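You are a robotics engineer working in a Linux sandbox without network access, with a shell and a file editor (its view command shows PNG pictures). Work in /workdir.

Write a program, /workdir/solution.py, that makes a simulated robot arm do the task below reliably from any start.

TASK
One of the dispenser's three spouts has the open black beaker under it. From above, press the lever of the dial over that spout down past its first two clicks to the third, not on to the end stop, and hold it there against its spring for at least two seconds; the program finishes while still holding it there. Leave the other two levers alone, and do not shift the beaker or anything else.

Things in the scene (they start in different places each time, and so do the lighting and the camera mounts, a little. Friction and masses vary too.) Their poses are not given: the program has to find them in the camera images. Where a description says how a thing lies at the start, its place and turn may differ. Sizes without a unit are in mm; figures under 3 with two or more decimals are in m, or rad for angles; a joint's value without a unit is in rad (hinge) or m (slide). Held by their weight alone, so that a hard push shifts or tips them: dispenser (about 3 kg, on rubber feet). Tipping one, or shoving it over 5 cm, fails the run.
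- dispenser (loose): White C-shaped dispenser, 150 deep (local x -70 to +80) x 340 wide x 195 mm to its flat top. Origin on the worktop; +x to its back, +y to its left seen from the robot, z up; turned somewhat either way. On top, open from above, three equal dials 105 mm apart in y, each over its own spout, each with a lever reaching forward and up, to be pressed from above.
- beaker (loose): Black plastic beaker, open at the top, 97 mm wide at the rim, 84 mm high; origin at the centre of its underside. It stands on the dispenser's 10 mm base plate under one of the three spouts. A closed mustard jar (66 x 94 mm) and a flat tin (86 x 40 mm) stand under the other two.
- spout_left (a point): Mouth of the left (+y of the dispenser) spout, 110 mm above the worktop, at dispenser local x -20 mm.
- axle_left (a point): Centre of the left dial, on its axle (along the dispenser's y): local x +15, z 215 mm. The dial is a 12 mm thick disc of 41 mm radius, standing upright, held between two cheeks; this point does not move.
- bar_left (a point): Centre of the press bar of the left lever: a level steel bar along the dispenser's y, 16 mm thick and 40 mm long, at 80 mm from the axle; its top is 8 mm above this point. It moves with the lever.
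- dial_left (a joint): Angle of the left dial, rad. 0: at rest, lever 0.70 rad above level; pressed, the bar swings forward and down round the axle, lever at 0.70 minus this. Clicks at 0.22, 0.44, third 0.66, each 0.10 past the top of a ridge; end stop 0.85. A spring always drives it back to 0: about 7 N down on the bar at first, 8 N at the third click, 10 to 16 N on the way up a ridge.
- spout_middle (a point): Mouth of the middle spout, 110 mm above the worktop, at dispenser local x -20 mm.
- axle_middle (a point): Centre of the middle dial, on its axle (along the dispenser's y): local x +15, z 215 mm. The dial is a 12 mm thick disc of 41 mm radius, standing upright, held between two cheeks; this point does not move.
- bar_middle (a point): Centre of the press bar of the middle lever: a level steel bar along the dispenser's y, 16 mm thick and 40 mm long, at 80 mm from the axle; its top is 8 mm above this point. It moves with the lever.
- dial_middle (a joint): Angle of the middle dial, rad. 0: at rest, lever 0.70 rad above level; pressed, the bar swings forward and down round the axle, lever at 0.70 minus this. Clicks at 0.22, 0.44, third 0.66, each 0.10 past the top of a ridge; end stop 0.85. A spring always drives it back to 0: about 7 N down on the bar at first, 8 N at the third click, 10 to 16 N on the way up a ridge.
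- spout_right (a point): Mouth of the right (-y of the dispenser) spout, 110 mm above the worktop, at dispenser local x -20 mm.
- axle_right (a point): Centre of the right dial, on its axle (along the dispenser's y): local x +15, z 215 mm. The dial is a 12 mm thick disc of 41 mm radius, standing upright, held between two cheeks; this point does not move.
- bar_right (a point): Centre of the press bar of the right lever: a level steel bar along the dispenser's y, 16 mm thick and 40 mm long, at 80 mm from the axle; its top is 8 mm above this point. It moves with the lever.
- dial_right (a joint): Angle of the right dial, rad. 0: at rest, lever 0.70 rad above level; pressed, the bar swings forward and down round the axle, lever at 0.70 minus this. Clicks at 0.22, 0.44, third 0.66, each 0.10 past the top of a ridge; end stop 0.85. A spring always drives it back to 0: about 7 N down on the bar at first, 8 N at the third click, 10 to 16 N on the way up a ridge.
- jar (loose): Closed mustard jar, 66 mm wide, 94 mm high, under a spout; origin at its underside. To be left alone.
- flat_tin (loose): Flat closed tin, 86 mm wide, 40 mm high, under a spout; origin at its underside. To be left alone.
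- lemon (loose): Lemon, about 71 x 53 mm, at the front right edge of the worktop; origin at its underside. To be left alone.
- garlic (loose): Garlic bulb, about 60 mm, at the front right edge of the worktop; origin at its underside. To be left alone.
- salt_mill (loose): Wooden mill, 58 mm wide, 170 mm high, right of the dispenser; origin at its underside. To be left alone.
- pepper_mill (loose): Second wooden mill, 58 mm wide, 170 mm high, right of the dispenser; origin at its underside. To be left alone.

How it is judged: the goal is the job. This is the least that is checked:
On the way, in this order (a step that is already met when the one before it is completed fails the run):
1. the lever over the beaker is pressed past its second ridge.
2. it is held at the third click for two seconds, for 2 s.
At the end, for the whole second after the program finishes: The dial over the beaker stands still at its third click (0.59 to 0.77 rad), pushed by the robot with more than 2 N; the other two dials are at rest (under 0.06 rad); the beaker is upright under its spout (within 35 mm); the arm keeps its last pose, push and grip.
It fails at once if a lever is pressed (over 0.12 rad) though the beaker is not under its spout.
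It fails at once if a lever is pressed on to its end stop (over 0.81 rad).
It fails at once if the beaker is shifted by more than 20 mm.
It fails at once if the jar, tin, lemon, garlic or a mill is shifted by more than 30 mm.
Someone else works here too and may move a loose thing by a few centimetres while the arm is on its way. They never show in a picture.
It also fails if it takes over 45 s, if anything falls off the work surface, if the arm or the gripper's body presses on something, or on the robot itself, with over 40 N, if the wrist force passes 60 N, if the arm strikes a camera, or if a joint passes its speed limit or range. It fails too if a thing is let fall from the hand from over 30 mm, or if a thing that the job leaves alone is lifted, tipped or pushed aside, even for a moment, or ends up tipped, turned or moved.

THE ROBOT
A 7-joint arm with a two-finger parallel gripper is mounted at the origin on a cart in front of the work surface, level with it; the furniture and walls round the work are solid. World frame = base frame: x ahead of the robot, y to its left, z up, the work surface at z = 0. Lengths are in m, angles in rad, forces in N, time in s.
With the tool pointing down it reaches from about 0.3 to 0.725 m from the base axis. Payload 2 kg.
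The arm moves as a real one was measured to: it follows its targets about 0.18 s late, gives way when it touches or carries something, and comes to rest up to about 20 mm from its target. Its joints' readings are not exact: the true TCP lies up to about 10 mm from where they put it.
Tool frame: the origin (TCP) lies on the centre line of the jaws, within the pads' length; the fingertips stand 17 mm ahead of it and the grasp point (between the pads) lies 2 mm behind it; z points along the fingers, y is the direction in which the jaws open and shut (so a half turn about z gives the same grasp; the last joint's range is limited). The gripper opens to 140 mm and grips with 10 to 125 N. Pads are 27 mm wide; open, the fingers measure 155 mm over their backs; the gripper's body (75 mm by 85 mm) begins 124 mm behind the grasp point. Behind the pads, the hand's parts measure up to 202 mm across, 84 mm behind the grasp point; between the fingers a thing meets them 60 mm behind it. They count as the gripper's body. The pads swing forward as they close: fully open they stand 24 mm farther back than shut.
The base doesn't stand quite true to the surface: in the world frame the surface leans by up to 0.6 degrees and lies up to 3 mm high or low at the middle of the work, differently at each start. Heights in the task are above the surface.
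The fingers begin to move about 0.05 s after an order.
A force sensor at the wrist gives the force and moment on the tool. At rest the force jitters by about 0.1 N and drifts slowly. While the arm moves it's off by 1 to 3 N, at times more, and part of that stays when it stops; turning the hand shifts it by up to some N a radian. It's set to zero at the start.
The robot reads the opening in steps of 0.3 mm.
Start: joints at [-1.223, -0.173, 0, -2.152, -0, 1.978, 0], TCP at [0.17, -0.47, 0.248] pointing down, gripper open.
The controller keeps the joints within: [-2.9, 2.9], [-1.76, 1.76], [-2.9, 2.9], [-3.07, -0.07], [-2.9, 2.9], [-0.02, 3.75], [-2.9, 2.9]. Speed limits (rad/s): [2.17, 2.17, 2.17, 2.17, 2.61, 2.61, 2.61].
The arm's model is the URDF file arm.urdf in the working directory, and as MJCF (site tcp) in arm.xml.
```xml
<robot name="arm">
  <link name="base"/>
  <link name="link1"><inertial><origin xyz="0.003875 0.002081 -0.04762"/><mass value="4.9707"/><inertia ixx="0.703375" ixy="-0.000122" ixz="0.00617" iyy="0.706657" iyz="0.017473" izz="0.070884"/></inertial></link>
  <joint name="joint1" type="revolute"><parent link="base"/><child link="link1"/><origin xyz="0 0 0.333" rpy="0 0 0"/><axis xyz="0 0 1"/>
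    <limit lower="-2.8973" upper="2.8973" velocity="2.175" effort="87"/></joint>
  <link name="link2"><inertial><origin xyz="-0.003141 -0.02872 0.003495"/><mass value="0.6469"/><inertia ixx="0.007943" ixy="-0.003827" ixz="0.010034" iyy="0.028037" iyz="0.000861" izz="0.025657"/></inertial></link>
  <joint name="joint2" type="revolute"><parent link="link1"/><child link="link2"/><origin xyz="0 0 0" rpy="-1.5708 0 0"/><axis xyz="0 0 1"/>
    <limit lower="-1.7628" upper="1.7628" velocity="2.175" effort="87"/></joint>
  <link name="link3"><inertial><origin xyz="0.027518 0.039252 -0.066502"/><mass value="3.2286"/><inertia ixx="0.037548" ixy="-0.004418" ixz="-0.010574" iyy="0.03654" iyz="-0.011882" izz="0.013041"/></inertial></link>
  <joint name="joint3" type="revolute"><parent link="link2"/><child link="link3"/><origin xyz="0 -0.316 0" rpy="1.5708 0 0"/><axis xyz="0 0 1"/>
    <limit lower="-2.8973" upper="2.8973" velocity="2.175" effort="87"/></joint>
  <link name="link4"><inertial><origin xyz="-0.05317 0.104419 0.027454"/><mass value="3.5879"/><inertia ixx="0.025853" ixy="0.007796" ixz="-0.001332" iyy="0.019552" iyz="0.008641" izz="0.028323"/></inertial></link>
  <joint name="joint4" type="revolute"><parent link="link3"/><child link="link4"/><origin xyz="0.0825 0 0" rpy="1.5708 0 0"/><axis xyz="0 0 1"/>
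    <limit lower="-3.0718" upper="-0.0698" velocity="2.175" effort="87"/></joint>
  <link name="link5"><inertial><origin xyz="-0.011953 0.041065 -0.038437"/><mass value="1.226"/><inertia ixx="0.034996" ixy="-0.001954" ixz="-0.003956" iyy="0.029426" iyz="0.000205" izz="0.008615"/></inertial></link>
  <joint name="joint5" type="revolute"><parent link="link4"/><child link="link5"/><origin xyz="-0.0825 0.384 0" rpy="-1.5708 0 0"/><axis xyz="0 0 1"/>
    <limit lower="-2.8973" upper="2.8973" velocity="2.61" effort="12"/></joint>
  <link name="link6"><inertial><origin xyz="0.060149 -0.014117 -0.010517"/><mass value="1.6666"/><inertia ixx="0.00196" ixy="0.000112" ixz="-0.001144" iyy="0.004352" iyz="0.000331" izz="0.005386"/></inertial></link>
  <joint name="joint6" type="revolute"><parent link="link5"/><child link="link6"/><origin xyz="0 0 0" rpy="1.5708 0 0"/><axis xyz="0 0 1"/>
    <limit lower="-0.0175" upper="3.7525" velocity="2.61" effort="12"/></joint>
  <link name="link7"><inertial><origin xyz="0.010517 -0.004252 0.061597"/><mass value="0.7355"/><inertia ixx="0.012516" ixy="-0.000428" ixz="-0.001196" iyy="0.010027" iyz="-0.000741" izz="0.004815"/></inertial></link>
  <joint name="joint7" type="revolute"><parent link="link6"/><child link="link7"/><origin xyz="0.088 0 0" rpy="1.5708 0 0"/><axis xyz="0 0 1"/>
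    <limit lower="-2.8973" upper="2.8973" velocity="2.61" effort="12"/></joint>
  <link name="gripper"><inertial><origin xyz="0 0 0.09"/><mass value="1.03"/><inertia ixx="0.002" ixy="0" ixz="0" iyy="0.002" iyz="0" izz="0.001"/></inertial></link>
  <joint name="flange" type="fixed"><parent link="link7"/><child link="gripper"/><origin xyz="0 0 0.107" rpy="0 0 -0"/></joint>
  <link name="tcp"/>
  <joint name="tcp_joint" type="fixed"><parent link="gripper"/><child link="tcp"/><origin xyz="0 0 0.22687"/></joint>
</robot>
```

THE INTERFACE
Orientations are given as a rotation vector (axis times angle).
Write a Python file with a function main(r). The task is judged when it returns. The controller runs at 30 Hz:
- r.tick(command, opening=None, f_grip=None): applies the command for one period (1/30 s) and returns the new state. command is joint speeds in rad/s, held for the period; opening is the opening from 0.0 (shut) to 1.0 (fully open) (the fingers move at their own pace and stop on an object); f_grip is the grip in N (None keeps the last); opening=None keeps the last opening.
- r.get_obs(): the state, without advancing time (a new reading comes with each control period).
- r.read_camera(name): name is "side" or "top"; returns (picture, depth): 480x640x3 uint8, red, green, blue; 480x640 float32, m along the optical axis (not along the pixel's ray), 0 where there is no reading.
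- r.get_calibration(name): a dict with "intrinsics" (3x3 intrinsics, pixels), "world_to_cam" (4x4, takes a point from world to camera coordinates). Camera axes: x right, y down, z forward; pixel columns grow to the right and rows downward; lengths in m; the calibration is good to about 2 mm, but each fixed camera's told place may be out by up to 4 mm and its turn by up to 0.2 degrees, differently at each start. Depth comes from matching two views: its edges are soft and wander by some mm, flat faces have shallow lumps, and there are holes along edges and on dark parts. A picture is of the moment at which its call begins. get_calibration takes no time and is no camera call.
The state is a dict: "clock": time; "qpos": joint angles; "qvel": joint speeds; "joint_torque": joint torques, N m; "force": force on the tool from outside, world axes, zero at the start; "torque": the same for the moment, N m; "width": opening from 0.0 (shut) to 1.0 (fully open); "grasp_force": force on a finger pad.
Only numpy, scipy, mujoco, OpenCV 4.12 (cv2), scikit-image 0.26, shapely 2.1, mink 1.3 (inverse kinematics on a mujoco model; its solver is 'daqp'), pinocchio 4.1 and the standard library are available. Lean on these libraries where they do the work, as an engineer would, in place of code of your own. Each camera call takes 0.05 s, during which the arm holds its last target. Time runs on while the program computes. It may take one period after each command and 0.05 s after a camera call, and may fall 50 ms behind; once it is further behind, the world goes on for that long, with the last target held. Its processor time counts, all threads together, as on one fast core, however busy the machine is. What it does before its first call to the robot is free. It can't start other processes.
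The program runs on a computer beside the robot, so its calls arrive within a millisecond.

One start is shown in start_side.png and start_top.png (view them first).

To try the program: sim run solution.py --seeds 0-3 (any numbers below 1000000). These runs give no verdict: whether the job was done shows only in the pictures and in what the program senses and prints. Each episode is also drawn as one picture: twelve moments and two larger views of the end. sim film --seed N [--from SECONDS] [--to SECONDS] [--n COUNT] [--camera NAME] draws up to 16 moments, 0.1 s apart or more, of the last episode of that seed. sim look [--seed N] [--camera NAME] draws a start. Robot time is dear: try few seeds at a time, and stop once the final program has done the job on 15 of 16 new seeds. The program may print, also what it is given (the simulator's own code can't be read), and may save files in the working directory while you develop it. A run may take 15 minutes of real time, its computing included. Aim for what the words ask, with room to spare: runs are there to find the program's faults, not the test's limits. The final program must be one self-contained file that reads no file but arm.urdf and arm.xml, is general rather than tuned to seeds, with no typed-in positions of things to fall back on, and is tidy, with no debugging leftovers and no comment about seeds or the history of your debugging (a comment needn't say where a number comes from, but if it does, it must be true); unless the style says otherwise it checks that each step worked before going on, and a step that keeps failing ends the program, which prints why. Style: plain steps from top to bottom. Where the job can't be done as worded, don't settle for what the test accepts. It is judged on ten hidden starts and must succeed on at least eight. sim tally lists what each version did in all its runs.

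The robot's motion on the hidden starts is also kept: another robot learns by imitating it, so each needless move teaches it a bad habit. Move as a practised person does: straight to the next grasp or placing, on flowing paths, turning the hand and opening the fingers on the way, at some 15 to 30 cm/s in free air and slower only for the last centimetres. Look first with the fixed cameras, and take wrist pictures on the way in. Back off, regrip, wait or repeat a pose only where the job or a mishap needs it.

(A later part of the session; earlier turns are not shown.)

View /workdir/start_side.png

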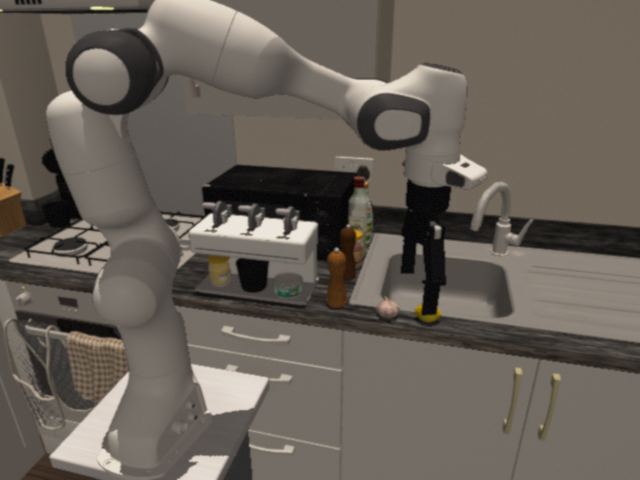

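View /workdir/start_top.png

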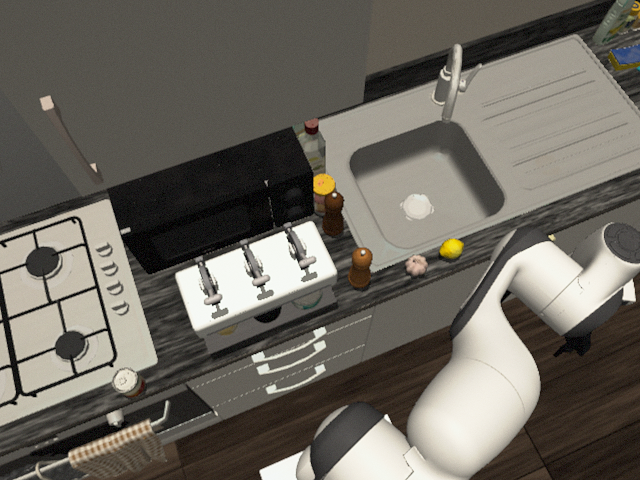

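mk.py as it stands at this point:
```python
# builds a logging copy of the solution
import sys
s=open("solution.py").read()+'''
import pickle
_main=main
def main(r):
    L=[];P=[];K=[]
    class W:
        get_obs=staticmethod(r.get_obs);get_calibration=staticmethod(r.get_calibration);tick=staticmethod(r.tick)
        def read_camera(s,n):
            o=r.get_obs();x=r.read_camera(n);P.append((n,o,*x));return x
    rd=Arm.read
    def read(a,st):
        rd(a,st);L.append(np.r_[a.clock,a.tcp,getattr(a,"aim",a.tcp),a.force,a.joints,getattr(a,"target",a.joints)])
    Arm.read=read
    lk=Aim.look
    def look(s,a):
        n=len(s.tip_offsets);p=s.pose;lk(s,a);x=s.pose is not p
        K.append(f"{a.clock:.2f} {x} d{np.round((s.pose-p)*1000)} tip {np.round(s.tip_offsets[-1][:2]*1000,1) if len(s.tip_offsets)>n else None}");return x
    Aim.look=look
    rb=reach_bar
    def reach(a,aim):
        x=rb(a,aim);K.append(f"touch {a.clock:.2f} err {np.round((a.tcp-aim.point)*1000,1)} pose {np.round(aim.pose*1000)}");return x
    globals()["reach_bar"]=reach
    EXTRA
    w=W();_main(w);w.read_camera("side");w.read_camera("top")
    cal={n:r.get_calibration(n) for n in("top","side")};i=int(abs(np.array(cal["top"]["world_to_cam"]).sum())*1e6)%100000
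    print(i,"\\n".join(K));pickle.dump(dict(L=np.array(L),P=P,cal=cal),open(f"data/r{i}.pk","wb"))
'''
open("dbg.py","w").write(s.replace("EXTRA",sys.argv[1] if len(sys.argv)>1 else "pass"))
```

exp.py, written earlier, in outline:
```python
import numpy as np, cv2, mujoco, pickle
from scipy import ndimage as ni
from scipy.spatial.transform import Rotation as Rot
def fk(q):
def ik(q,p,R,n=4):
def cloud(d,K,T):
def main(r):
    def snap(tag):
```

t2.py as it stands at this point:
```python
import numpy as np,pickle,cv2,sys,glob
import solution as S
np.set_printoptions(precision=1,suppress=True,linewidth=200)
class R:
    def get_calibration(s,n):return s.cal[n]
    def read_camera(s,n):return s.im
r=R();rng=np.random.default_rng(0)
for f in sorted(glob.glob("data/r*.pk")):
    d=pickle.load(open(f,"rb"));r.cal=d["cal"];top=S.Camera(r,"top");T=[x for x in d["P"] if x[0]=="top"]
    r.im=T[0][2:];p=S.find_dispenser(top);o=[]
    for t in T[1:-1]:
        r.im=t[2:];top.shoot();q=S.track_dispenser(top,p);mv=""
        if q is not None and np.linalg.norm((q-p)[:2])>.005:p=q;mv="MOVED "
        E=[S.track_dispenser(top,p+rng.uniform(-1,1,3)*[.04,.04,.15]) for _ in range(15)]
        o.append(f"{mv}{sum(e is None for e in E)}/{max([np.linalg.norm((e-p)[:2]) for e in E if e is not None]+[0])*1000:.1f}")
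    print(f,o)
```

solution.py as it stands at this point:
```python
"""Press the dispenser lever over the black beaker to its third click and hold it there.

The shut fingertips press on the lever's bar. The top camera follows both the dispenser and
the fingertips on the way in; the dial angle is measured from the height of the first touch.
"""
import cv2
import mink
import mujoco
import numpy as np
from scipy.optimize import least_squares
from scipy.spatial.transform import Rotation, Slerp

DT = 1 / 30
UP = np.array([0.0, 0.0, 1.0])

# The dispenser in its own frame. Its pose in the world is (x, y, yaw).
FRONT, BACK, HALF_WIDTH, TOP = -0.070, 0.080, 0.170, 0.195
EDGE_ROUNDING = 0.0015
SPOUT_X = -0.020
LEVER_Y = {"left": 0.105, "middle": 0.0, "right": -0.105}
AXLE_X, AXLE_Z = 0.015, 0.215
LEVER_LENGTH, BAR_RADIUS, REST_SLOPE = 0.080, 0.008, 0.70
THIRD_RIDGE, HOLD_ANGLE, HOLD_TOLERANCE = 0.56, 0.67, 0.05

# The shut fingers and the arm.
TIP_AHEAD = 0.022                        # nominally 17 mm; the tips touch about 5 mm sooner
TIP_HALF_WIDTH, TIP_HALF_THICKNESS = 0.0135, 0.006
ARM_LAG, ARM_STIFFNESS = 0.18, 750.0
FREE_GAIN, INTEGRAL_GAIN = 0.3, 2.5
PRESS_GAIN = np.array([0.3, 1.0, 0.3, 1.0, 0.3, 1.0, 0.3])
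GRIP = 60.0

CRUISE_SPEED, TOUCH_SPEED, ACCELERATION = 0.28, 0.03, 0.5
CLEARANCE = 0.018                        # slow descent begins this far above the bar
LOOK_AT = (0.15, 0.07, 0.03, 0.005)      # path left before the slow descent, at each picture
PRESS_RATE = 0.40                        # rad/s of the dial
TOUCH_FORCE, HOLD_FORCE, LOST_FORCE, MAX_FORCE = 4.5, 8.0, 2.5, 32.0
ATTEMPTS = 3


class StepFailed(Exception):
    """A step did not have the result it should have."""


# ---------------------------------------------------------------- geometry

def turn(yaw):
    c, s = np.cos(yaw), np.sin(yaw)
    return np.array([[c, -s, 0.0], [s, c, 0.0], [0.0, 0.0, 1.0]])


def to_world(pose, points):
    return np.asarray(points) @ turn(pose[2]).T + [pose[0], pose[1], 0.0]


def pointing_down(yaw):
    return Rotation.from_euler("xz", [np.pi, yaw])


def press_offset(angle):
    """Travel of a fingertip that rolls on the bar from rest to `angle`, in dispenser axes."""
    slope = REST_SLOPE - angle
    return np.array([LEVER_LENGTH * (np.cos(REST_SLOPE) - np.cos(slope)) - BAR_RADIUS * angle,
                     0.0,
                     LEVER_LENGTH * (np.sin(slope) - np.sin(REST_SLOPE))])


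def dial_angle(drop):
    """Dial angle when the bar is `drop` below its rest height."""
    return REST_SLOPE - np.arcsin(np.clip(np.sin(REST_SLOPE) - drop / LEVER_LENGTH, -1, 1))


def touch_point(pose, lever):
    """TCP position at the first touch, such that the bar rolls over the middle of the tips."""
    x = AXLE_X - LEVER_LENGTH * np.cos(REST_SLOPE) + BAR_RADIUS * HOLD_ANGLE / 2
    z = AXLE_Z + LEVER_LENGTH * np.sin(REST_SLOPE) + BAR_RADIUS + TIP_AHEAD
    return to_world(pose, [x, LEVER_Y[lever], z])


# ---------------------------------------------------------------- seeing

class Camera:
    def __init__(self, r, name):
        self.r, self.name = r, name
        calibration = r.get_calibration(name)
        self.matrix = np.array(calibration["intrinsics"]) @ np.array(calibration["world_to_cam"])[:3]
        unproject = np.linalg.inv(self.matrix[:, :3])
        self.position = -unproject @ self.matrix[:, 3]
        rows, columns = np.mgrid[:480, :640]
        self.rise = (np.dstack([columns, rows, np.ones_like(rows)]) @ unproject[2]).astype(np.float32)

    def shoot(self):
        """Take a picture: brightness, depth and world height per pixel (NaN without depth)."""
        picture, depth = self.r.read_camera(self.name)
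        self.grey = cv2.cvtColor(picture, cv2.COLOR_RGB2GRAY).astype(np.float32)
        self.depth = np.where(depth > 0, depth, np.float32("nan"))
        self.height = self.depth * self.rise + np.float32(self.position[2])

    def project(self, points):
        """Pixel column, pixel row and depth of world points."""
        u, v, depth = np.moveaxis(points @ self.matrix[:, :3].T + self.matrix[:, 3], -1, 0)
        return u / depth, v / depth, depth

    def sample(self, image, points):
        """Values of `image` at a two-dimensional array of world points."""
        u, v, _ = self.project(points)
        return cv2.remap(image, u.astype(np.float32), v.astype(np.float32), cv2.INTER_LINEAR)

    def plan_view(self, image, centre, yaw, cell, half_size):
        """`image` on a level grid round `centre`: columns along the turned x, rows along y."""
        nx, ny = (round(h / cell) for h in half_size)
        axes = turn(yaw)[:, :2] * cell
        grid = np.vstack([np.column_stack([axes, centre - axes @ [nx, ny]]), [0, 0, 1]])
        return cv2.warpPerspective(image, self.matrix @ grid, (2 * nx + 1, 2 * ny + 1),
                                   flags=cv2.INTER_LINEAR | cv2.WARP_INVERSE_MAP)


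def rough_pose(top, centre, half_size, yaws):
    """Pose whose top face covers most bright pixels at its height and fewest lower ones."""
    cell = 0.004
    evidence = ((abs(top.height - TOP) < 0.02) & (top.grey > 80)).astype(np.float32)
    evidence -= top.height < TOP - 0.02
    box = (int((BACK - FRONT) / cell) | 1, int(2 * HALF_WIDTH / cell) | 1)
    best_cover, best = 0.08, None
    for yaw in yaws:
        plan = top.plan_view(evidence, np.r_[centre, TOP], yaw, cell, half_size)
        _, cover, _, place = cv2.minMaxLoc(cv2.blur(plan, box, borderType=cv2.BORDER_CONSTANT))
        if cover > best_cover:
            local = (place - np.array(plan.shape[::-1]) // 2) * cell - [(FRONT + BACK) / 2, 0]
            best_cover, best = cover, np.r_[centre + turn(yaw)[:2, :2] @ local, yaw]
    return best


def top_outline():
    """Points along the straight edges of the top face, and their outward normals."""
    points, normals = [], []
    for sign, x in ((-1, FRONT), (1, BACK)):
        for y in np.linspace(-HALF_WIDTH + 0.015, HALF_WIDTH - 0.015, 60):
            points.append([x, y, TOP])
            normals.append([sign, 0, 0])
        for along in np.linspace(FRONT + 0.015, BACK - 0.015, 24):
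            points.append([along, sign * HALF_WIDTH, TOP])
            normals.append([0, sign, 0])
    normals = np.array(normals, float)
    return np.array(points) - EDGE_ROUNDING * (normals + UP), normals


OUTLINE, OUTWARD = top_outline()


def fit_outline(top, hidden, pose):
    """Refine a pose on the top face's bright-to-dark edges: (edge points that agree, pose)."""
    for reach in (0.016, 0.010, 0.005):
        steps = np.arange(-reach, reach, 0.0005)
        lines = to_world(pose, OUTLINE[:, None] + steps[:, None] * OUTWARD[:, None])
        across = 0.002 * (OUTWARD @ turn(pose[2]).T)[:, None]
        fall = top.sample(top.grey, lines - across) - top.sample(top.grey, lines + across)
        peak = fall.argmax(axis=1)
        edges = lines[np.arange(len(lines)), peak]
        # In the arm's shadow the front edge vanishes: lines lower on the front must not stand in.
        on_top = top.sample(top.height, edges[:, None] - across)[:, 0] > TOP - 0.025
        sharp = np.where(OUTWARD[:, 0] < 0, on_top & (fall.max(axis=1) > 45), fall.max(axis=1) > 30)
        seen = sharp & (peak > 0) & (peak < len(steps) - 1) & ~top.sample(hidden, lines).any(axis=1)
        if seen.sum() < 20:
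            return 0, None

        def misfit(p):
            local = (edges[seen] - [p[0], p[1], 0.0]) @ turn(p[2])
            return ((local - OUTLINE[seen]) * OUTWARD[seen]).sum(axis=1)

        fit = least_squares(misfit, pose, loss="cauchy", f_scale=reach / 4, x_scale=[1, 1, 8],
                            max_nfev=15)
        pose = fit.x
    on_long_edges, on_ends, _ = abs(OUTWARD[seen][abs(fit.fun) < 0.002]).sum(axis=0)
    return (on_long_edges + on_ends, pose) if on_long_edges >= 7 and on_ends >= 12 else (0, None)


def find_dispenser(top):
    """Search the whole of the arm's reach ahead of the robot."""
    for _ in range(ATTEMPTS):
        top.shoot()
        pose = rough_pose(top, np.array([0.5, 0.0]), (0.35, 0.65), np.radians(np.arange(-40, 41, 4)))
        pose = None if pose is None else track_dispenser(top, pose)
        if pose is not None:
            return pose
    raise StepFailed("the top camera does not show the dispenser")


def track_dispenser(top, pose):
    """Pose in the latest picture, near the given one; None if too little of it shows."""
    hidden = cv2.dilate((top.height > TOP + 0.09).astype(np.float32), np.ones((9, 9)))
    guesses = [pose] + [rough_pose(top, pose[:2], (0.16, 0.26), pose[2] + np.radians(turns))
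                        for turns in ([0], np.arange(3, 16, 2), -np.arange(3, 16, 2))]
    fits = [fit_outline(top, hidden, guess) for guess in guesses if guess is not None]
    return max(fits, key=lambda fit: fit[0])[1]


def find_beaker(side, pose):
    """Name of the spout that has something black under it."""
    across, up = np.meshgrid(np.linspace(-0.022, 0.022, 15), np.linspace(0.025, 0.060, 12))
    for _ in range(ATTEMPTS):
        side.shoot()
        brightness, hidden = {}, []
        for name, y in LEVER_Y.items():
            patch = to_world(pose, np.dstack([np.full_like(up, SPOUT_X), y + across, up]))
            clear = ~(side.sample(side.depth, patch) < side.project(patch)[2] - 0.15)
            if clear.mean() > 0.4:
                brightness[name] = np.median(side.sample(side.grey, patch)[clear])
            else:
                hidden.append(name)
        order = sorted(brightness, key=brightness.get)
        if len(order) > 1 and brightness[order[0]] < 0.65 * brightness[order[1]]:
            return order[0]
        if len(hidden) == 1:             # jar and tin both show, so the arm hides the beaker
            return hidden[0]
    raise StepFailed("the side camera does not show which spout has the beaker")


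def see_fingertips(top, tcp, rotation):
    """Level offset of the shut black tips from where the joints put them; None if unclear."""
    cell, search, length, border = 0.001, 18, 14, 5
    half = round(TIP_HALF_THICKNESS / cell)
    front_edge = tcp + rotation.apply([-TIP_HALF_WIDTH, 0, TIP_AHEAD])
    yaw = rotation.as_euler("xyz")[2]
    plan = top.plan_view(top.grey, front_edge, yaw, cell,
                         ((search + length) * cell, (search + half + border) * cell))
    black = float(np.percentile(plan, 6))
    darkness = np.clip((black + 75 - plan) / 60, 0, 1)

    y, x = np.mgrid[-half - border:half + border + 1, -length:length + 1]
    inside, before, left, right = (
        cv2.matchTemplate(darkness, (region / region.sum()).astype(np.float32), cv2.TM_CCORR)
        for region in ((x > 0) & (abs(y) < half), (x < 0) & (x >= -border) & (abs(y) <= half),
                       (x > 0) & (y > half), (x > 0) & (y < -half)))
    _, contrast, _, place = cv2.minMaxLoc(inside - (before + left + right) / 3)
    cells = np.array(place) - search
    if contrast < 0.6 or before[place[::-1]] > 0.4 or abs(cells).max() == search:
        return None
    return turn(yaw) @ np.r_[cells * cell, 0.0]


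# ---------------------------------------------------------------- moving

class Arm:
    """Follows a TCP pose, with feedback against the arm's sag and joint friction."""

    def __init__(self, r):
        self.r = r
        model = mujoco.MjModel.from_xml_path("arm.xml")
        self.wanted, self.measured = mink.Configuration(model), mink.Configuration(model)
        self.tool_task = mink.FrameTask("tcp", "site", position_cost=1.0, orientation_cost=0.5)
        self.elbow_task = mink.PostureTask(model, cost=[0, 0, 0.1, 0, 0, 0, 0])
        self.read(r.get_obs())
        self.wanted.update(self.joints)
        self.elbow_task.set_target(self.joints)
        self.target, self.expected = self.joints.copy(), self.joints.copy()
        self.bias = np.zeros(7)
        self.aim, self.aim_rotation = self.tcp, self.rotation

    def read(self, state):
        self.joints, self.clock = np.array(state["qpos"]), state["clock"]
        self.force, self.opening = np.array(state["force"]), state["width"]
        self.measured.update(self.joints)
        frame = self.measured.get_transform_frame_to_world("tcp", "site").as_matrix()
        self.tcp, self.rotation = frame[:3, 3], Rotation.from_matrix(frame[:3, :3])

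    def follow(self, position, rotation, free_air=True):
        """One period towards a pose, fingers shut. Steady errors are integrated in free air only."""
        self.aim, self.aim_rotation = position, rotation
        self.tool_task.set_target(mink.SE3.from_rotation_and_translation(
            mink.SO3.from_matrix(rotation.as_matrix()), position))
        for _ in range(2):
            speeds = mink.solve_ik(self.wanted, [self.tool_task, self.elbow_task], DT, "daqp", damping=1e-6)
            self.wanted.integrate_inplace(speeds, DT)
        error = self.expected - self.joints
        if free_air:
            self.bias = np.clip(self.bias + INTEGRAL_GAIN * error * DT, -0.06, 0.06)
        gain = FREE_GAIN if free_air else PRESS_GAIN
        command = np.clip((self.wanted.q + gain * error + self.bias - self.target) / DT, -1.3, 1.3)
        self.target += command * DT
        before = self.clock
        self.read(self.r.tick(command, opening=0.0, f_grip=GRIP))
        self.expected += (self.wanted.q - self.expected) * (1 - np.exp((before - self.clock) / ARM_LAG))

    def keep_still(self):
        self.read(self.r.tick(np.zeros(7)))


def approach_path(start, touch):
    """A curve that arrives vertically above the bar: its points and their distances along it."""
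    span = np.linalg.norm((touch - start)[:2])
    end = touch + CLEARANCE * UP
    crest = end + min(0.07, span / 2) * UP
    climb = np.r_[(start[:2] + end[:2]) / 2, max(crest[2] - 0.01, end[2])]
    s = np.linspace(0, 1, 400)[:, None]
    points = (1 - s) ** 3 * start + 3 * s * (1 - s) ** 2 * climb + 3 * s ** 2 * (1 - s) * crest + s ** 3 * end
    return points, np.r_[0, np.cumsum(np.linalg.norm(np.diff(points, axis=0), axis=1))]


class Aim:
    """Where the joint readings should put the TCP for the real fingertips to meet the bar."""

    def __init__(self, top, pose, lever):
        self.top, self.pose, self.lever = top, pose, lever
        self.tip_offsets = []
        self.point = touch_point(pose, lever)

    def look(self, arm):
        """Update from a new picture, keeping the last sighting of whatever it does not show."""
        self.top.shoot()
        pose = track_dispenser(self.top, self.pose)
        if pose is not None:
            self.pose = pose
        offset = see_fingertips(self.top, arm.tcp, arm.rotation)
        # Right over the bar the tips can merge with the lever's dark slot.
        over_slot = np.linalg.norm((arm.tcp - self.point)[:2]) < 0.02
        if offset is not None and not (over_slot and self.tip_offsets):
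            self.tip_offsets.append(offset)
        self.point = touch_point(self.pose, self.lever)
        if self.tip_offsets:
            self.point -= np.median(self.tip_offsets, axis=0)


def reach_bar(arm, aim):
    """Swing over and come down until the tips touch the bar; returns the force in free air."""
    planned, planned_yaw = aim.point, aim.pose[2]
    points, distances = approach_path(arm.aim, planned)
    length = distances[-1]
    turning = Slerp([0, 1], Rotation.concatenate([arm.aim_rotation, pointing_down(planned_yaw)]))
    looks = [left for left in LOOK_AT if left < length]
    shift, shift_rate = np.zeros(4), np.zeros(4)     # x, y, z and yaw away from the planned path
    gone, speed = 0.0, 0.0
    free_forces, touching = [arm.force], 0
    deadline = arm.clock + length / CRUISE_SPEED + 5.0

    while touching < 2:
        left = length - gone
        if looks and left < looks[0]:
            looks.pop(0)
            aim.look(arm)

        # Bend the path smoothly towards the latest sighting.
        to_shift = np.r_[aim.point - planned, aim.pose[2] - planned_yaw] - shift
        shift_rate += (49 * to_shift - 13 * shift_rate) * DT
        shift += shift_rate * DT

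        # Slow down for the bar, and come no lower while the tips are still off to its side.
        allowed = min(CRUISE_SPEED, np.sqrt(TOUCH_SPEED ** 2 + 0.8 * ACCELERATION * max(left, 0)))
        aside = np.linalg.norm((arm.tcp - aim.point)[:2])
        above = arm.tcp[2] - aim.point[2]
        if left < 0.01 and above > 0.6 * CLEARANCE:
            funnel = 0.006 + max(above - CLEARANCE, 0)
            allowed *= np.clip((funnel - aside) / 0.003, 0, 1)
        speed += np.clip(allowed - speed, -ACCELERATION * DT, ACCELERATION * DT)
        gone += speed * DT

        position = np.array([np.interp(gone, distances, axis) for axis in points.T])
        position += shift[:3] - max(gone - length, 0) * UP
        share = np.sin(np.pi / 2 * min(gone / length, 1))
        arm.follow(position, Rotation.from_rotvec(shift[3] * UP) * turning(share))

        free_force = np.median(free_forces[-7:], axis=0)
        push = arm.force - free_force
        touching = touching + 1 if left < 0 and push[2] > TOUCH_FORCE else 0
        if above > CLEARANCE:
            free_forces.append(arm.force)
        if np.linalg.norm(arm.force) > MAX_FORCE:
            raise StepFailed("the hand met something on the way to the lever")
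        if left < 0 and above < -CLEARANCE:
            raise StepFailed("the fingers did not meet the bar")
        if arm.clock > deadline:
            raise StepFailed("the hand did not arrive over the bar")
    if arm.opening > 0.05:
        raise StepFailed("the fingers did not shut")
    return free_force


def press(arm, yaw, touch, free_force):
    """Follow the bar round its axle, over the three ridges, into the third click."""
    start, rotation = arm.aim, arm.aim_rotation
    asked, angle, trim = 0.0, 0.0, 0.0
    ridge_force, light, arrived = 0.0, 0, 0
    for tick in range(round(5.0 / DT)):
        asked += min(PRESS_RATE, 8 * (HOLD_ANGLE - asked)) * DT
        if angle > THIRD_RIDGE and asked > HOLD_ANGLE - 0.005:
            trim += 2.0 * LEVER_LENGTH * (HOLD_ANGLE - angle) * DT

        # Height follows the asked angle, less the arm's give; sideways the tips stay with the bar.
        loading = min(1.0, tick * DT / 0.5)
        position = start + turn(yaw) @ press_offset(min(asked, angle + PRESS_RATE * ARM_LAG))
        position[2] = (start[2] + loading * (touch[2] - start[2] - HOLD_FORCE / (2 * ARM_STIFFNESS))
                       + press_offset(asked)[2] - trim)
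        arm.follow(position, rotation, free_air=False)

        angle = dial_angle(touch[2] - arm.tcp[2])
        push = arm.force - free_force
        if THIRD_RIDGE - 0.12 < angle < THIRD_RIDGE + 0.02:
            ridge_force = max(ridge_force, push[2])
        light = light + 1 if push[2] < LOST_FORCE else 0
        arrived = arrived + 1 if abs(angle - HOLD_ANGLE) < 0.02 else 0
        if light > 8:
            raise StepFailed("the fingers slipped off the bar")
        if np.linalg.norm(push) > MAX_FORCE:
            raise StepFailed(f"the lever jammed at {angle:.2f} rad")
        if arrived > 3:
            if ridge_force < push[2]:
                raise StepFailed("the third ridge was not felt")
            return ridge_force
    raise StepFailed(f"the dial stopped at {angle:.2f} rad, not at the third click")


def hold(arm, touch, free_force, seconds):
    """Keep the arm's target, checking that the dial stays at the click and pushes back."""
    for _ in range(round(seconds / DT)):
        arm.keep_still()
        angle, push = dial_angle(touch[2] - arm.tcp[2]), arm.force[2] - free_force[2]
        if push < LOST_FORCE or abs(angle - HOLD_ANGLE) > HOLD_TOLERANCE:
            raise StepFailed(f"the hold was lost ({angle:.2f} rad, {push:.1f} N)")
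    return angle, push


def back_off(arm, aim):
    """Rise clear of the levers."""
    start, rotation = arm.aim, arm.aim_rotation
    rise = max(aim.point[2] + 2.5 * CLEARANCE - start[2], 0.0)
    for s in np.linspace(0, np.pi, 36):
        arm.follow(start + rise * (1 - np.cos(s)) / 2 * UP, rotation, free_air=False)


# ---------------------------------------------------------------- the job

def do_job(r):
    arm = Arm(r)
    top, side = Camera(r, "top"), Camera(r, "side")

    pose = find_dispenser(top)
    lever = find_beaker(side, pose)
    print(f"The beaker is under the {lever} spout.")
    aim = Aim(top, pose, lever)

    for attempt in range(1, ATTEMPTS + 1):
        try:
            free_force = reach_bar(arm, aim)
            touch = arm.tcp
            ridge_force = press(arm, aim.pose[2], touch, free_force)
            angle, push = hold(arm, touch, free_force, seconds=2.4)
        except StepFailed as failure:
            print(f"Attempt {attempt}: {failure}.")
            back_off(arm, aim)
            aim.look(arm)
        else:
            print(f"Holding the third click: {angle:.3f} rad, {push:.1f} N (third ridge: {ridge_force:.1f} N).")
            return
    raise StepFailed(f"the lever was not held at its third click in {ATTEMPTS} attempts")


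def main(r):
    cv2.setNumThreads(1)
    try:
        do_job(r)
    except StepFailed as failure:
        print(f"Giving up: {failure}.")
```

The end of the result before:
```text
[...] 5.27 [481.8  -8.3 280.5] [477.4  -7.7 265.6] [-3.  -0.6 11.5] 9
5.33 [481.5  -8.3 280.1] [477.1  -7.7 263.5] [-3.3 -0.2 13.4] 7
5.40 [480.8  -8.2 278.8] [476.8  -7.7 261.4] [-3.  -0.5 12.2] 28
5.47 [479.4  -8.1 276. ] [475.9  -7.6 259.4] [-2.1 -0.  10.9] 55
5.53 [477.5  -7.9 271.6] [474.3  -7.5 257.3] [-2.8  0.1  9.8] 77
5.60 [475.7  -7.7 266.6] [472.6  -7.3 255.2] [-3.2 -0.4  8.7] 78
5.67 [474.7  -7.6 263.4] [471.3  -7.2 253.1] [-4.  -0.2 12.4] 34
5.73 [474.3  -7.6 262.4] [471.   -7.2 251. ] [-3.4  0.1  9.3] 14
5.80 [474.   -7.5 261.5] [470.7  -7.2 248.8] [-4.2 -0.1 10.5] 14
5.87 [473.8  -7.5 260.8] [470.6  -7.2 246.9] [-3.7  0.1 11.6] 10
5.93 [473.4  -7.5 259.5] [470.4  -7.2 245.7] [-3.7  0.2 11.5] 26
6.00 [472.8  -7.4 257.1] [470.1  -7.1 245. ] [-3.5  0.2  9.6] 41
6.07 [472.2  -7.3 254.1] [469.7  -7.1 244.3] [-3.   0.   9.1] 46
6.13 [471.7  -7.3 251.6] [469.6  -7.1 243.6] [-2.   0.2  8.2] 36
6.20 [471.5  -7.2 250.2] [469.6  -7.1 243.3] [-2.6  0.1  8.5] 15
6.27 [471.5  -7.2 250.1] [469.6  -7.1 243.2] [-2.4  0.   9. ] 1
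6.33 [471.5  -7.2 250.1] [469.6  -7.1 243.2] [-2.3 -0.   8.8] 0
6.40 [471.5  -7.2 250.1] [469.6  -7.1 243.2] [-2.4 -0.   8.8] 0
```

```bash
cd /workdir; fake(){ python mk.py "tp=touch_point;globals()['touch_point']=lambda p,l:tp(p,l)+(np.array([$2,$3,0]) if len(P)<2+$1 else 0)"; sim run dbg.py --seeds $4; }
fake 2 .02 -.03 14; fake 4 -.025 .025 15; fake 5 0 .036 16; fake 5 .028 0 17
cat > v5.py <<'E'
import numpy as np,pickle,cv2,sys
import solution as S
from exp import fk
T=[]
for f in sys.argv[1:]:
    d=pickle.load(open(f"data/r{f}.pk","rb"))
    class R:
        def get_calibration(s,n):return d["cal"][n]
    o=[]
    for n,ob,im,_ in d["P"][-2:]:
        u,v,_=S.Camera(R(),n).project(fk(ob["qpos"])[0]);u=int(u);v=int(v)
        o.append(cv2.resize((255*(im[v-20:v+(70 if n=="side" else 25),u-40:u+40,::-1]/255)**.7).astype(np.uint8),None,fx=4.5,fy=4.5,interpolation=cv2.INTER_CUBIC))
    T.append(np.vstack(o))
while len(T)%5:T.append(T[0]*0)
cv2.imwrite("a.png",np.vstack([np.hstack(T[i:i+5]) for i in range(0,len(T),5)]))
E
python v5.py $(ls -tr data/r*.pk | tail -10 | grep -o '[0-9]\+')
```

View /workdir/a.png

```text
seed 14: ran (10.03 s)
  peaks (forces smoothed over 0.04 s; joint_speed as a share of its limit): {'wrist_N': 15.43, 'joint_speed': 0.31}
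  printed:
    The beaker is under the middle spout.
    Holding the third click: 0.671 rad, 9.5 N (third ridge: 15.5 N).
    2213 1.87 True d[ 0. -0.  3.] tip None
    2.32 True d[-1.  0. -6.] tip [-1.1  9. ]
    2.63 True d[-0.  0.  0.] tip [-1.4 10. ]
    2.95 True d[-0. -0.  1.] tip None
    touch 4.20 err [-0.6 -0.6 -2.1] pose [498.  -3.  42.]
seed 14 drawn, picture: /workdir/pics/film_28_14.png
1 run
seed 15: ran (10.73 s)
  peaks (forces smoothed over 0.04 s; joint_speed as a share of its limit): {'wrist_N': 14.7, 'joint_speed': 0.33}
  printed:
    The beaker is under the middle spout.
    Holding the third click: 0.672 rad, 9.5 N (third ridge: 14.3 N).
    22386 2.27 True d[-0. -1. -1.] tip None
    2.68 True d[ 0.  0. -0.] tip None
    3.00 True d[ 0.  1. -1.] tip [-2.7  5.7]
    3.35 True d[-0. -0.  1.] tip None
    touch 4.93 err [ 2.7  0.8 -1.7] pose [550.  72. 128.]
seed 15 drawn, picture: /workdir/pics/film_29_15.png
1 run
seed 16: ran (14.02 s)
  peaks (forces smoothed over 0.04 s; joint_speed as a share of its limit): {'wrist_N': 14.41, 'joint_speed': 0.35}
  printed:
    The beaker is under the left spout.
    Attempt 1: the fingers did not meet the bar.
    Holding the third click: 0.665 rad, 8.8 N (third ridge: 12.7 N).
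    3618 2.50 False d[0. 0. 0.] tip None
    2.92 True d[-0. -0. -1.] tip [-2.8  2.2]
    3.23 True d[ 0.  0. -0.] tip [-3.8  3.2]
    3.58 True d[ 0.  0. -0.] tip None
    6.47 True d[-0. -0. -1.] tip None
    6.78 True d[-0.  0.  1.] tip [-3.8  3.2]
    7.13 True d[ 0. -0. -2.] tip None
    touch 8.25 err [-0.5 -0.   0.9] pose [537.  18. -53.]
seed 16 drawn, picture: /workdir/pics/film_30_16.png
1 run
seed 17: ran (17.87 s)
  peaks (forces smoothed over 0.04 s; joint_speed as a share of its limit): {'wrist_N': 32.15, 'joint_speed': 0.3}
  printed:
    The beaker is under the right spout.
    Attempt 1: the lever jammed at 0.64 rad.
    Holding the third click: 0.674 rad, 9.3 N (third ridge: 13.8 N).
    17628 2.07 True d[-0. -0.  0.] tip None
    2.52 True d[0. 0. 1.] tip None
    2.83 True d[0. 0. 1.] tip [-4.8  6.2]
    3.15 True d[-0.  0. -0.] tip None
    touch 4.80 err [  1.2  -0.6 -14.5] pose [561.  92. -26.]
    10.77 True d[ 0. -0.  2.] tip None
    11.18 True d[-0.  0. -1.] tip None
    touch 12.10 err [-0.2  0.8  1.7] pose [562.  92. -26.]
seed 17 drawn, picture: /workdir/pics/film_31_17.png
1 run
```

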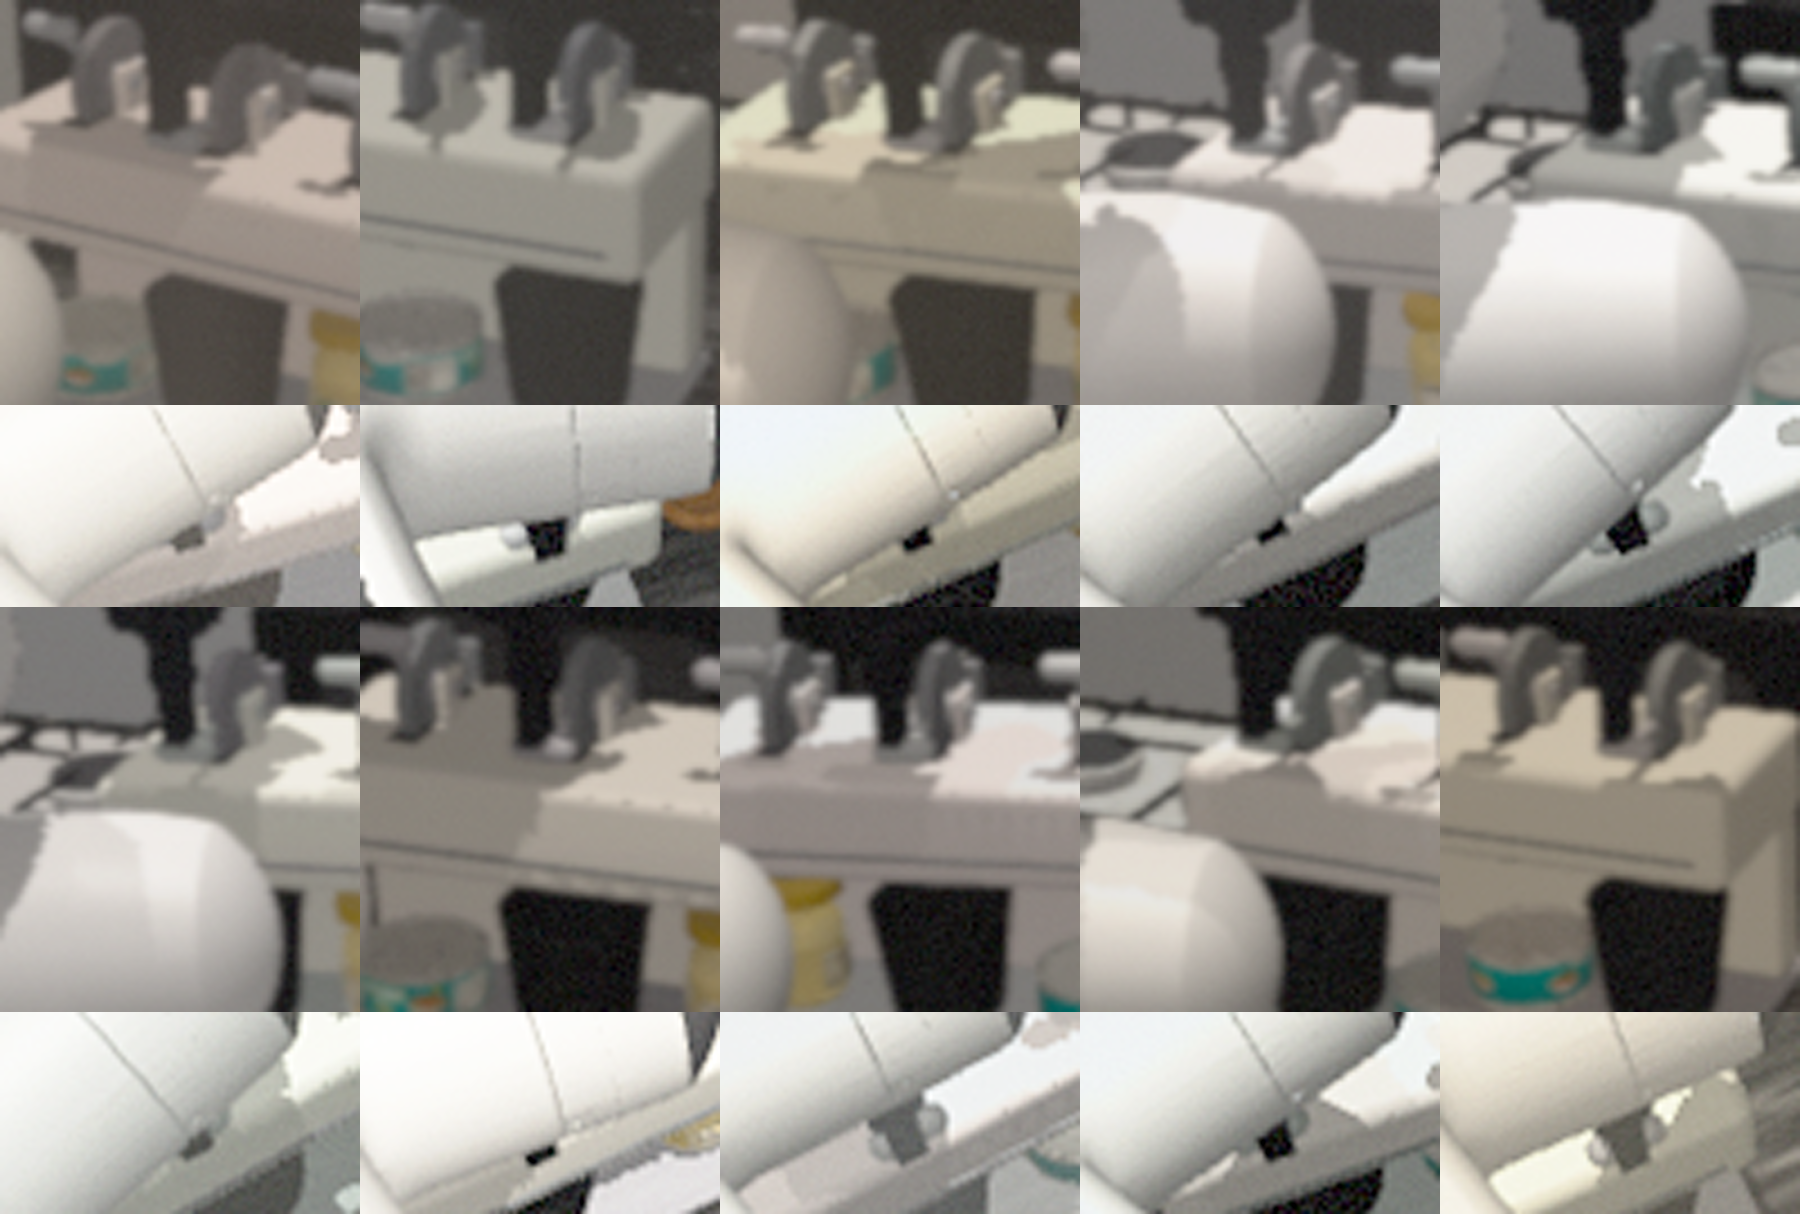

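```bash
cd /workdir; sed -i 's/T\[1:-1\]/T[1:]/; s/range(15)/range(8)/' t2.py; python t2.py
cat > t3.py <<'E'
import numpy as np,pickle,glob
src=open("solution.py").read().replace("        order = sorted(","        print({k:int(v) for k,v in brightness.items()},hidden)\n        order = sorted(")
S={};exec(src,S)
for f in sorted(glob.glob("data/r*.pk")):
    d=pickle.load(open(f,"rb"))
    class R:
        def get_calibration(s,n):return d["cal"][n]
        def read_camera(s,n):return d["P"][n=="side"][2:]
    S["find_beaker"](S["Camera"](R(),"side"),S["find_dispenser"](S["Camera"](R(),"top")))
E
python t3.py
```

```text
data/r10136.pk ['0/1.7', '0/1.0', '0/0.9', '0/0.7', '0/0.9']
data/r14470.pk ['0/0.7', '0/0.7', '0/0.3', '0/0.4', '0/0.2']
data/r15009.pk ['0/0.1', '0/0.5', '0/0.4', '0/116.7', '0/0.5', '0/0.6']
data/r17609.pk ['0/0.1', '0/0.6', '0/0.9', '0/0.7', '0/0.6', '0/0.5']
data/r17628.pk ['0/0.1', '0/0.2', '0/0.2', '0/0.2', '0/0.5', '0/0.4', '0/0.2']
data/r2213.pk ['0/0.4', '0/0.3', '0/0.4', '0/0.4', '2/0.4']
data/r22386.pk ['0/0.7', '0/0.6', '0/0.7', '0/0.7', '0/0.5']
data/r22506.pk ['0/0.6', '0/0.5', '0/0.2', '0/0.4', '0/0.6']
data/r31531.pk ['0/1.0', '0/0.7', '0/0.9', '0/0.8', '0/1.1']
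data/r32797.pk ['6/0.7', '0/0.8', '0/0.8', '0/0.5', '0/0.8']
data/r3618.pk ['8/0.0', '0/0.3', '0/0.2', '0/0.2', '0/0.2', '0/0.2', '0/0.3', '0/0.3']
data/r42048.pk ['0/0.5', '0/0.3', '0/0.1', '0/0.2', '0/0.3']
data/r45043.pk ['0/0.4', '0/0.4', '0/0.2', '0/0.2', '0/0.3']
data/r47006.pk ['0/0.1', '0/0.2', '0/0.3', '0/0.2', '0/0.1', '0/0.6']
data/r4896.pk ['0/0.5', '0/0.3', '0/0.3', '0/0.2', '0/0.3']
data/r49077.pk ['0/0.5', '0/0.5', '0/0.3', '0/0.7', '0/0.5']
data/r75404.pk ['0/0.2', '0/0.1', '0/0.1', '0/0.4', '0/0.9']
data/r9561.pk ['7/1.7', '0/1.2', '0/1.2', '0/1.4', '0/1.3']
{'left': 33, 'middle': 104, 'right': 112} []
{'left': 92, 'middle': 10, 'right': 84} []
{'left': 79, 'middle': 91, 'right': 10} []
{'left': 9, 'middle': 86, 'right': 102} []
{'left': 101, 'middle': 79, 'right': 7} []
{'left': 70, 'middle': 7, 'right': 94} []
{'left': 94, 'middle': 7, 'right': 97} []
{'left': 91, 'middle': 6, 'right': 94} []
{'left': 105, 'middle': 84, 'right': 33} []
{'left': 26, 'middle': 86, 'right': 93} []
{'left': 8, 'middle': 74, 'right': 90} []
{'left': 89, 'middle': 8, 'right': 103} []
{'left': 82, 'middle': 33, 'right': 102} []
{'left': 84, 'middle': 11, 'right': 106} []
{'left': 11, 'middle': 100, 'right': 89} []
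{'left': 81, 'middle': 95, 'right': 11} []
{'left': 86, 'middle': 43, 'right': 101} []
{'left': 10, 'middle': 129, 'right': 99} []
```

```bash
cd /workdir; python - <<'E'
s=open("solution.py").read()
def rep(a,b):
    global s
    assert s.count(a)==1,a
    s=s.replace(a,b)
rep('''    return (on_long_edges + on_ends, pose) if on_long_edges >= 7 and on_ends >= 12 else (0, None)
''','''    overhang = top.sample(top.height, to_world(pose, [OUTLINE - 0.015 * OUTWARD])) < TOP - 0.04
    if on_long_edges < 7 or on_ends < 12 or overhang.mean() > 0.06:
        return 0, None
    return on_long_edges + on_ends, pose
''')
rep("< 0.65 * brightness[order[1]]","< (0.65 if hidden else 0.8) * brightness[order[1]]")
rep("if left < 0 and above < -CLEARANCE:","if left < 0 and above < -TOUCH_TOLERANCE[2]:")
rep('''    if arm.opening > 0.05:
        raise StepFailed("the fingers did not shut")
    return free_force
''','''    return free_force


def check_touch(arm, aim):
    """The dial angle is counted from this touch, so it must be the shut tips on top of the bar."""
    aim.look(arm)
    if arm.opening > 0.05:
        raise StepFailed("the fingers did not shut")
    if (abs((arm.tcp - aim.point) @ turn(aim.pose[2])) > TOUCH_TOLERANCE).any():
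        raise StepFailed("the fingers came down off the top of the bar")
''')
rep('''            touch = arm.tcp
''','''            check_touch(arm, aim)
            touch = arm.tcp
''')
rep('''PRESS_RATE =''','''TOUCH_TOLERANCE = (0.010, 0.014, 0.011)  # across the bar, along it, and in height
PRESS_RATE =''')
rep("0.005)      # path","0.005)      # path")
rep("if offset is not None and not (over_slot and self.tip_offsets):","if offset is not None and not over_slot:")
open("solution.py","w").write(s)
E
python t2.py
fake(){ python mk.py "tp=touch_point;globals()['touch_point']=lambda p,l:tp(p,l)+(np.array([$2,$3,0]) if len(P)<2+$1 else 0)"; sim run dbg.py --seeds $4; }
fake 5 .028 0 17; fake 5 .015 0 18
```

```text
data/r10136.pk ['0/1.7', '0/1.0', '0/0.9', '0/0.7', '0/0.9']
data/r14470.pk ['0/0.7', '0/0.7', '0/0.3', '0/0.4', '0/0.2']
data/r15009.pk ['0/0.1', '0/0.5', '0/0.4', '0/0.4', '0/0.5', '0/0.6']
data/r17609.pk ['0/0.1', '0/0.6', '0/0.9', '0/0.7', '0/0.6', '0/0.5']
data/r17628.pk ['0/0.1', '0/0.2', '0/0.2', '0/0.2', '0/0.5', '0/0.4', '0/0.2']
data/r2213.pk ['0/0.4', '0/0.3', '0/0.4', '0/0.4', '2/0.4']
data/r22386.pk ['0/0.7', '0/0.6', '0/0.7', '0/0.7', '0/0.5']
data/r22506.pk ['0/0.6', '0/0.5', '0/0.2', '0/0.4', '0/0.6']
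data/r31531.pk ['0/1.0', '0/0.7', '0/0.9', '0/0.8', '0/1.1']
data/r32797.pk ['6/0.7', '0/0.8', '0/0.8', '0/0.5', '0/0.8']
data/r3618.pk ['8/0.0', '0/0.3', '0/0.2', '0/0.2', '0/0.2', '0/0.2', '0/0.3', '0/0.3']
data/r42048.pk ['0/0.5', '0/0.3', '0/0.1', '0/0.2', '0/0.3']
data/r45043.pk ['0/0.4', '0/0.4', '0/0.2', '0/0.2', '0/0.3']
data/r47006.pk ['0/0.1', '0/0.2', '0/0.3', '0/0.2', '0/0.1', '0/0.6']
data/r4896.pk ['0/0.5', '0/0.3', '0/0.3', '0/0.2', '0/0.3']
data/r49077.pk ['0/0.5', '0/0.5', '0/0.3', '0/0.7', '0/0.5']
data/r75404.pk ['0/0.2', '0/0.1', '0/0.1', '0/0.4', '0/0.9']
data/r9561.pk ['7/1.7', '0/1.2', '0/1.2', '0/1.4', '0/1.3']
seed 17: ran (13.13 s)
  peaks (forces smoothed over 0.04 s; joint_speed as a share of its limit): {'wrist_N': 17.81, 'joint_speed': 0.3}
  printed:
    The beaker is under the right spout.
    Attempt 1: the fingers did not meet the bar.
    Holding the third click: 0.678 rad, 9.0 N (third ridge: 14.1 N).
    17628 2.07 True d[-0. -0.  0.] tip None
    2.52 True d[0. 0. 1.] tip None
    2.83 True d[0. 0. 1.] tip [-4.8  6.2]
    3.15 True d[-0.  0. -0.] tip None
    5.73 True d[ 0. -0.  1.] tip None
    5.98 True d[-0.  0. -2.] tip [-6.8  6.2]
    6.33 True d[ 0. -0.  3.] tip None
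    touch 7.32 err [-2.8  0.7  1.7] pose [562.  92. -24.]
    7.32 True d[ 0. -0. -1.] tip None
seed 17 drawn, picture: /workdir/pics/film_32_17.png
1 run
seed 18: ran (12.6 s, 0.05 s of it while the program computed)
  peaks (forces smoothed over 0.04 s; joint_speed as a share of its limit): {'wrist_N': 15.4, 'joint_speed': 0.29}
  printed:
    The beaker is under the right spout.
    Attempt 1: the fingers came down off the top of the bar.
    Holding the third click: 0.668 rad, 9.3 N (third ridge: 13.7 N).
    3756 1.77 True d[-0. -1.  0.] tip None
    2.18 True d[ 0.  0. -0.] tip None
    2.50 True d[-0. -0. -0.] tip [-1. 10.]
    2.85 True d[-0.  0. -1.] tip None
    touch 4.00 err [ 1.6 -1.2 -0.1] pose [508.  20.  99.]
    4.00 True d[-0. -0. -0.] tip None
    5.25 True d[0. 0. 1.] tip None
    5.37 True d[-0. -0. -1.] tip None
    5.75 True d[0. 0. 2.] tip None
    touch 6.70 err [-1.3  0.6  0.6] pose [508.  20. 100.]
    6.70 True d[-0. -0. -1.] tip None
seed 18 drawn, picture: /workdir/pics/film_33_18.png
1 run
```

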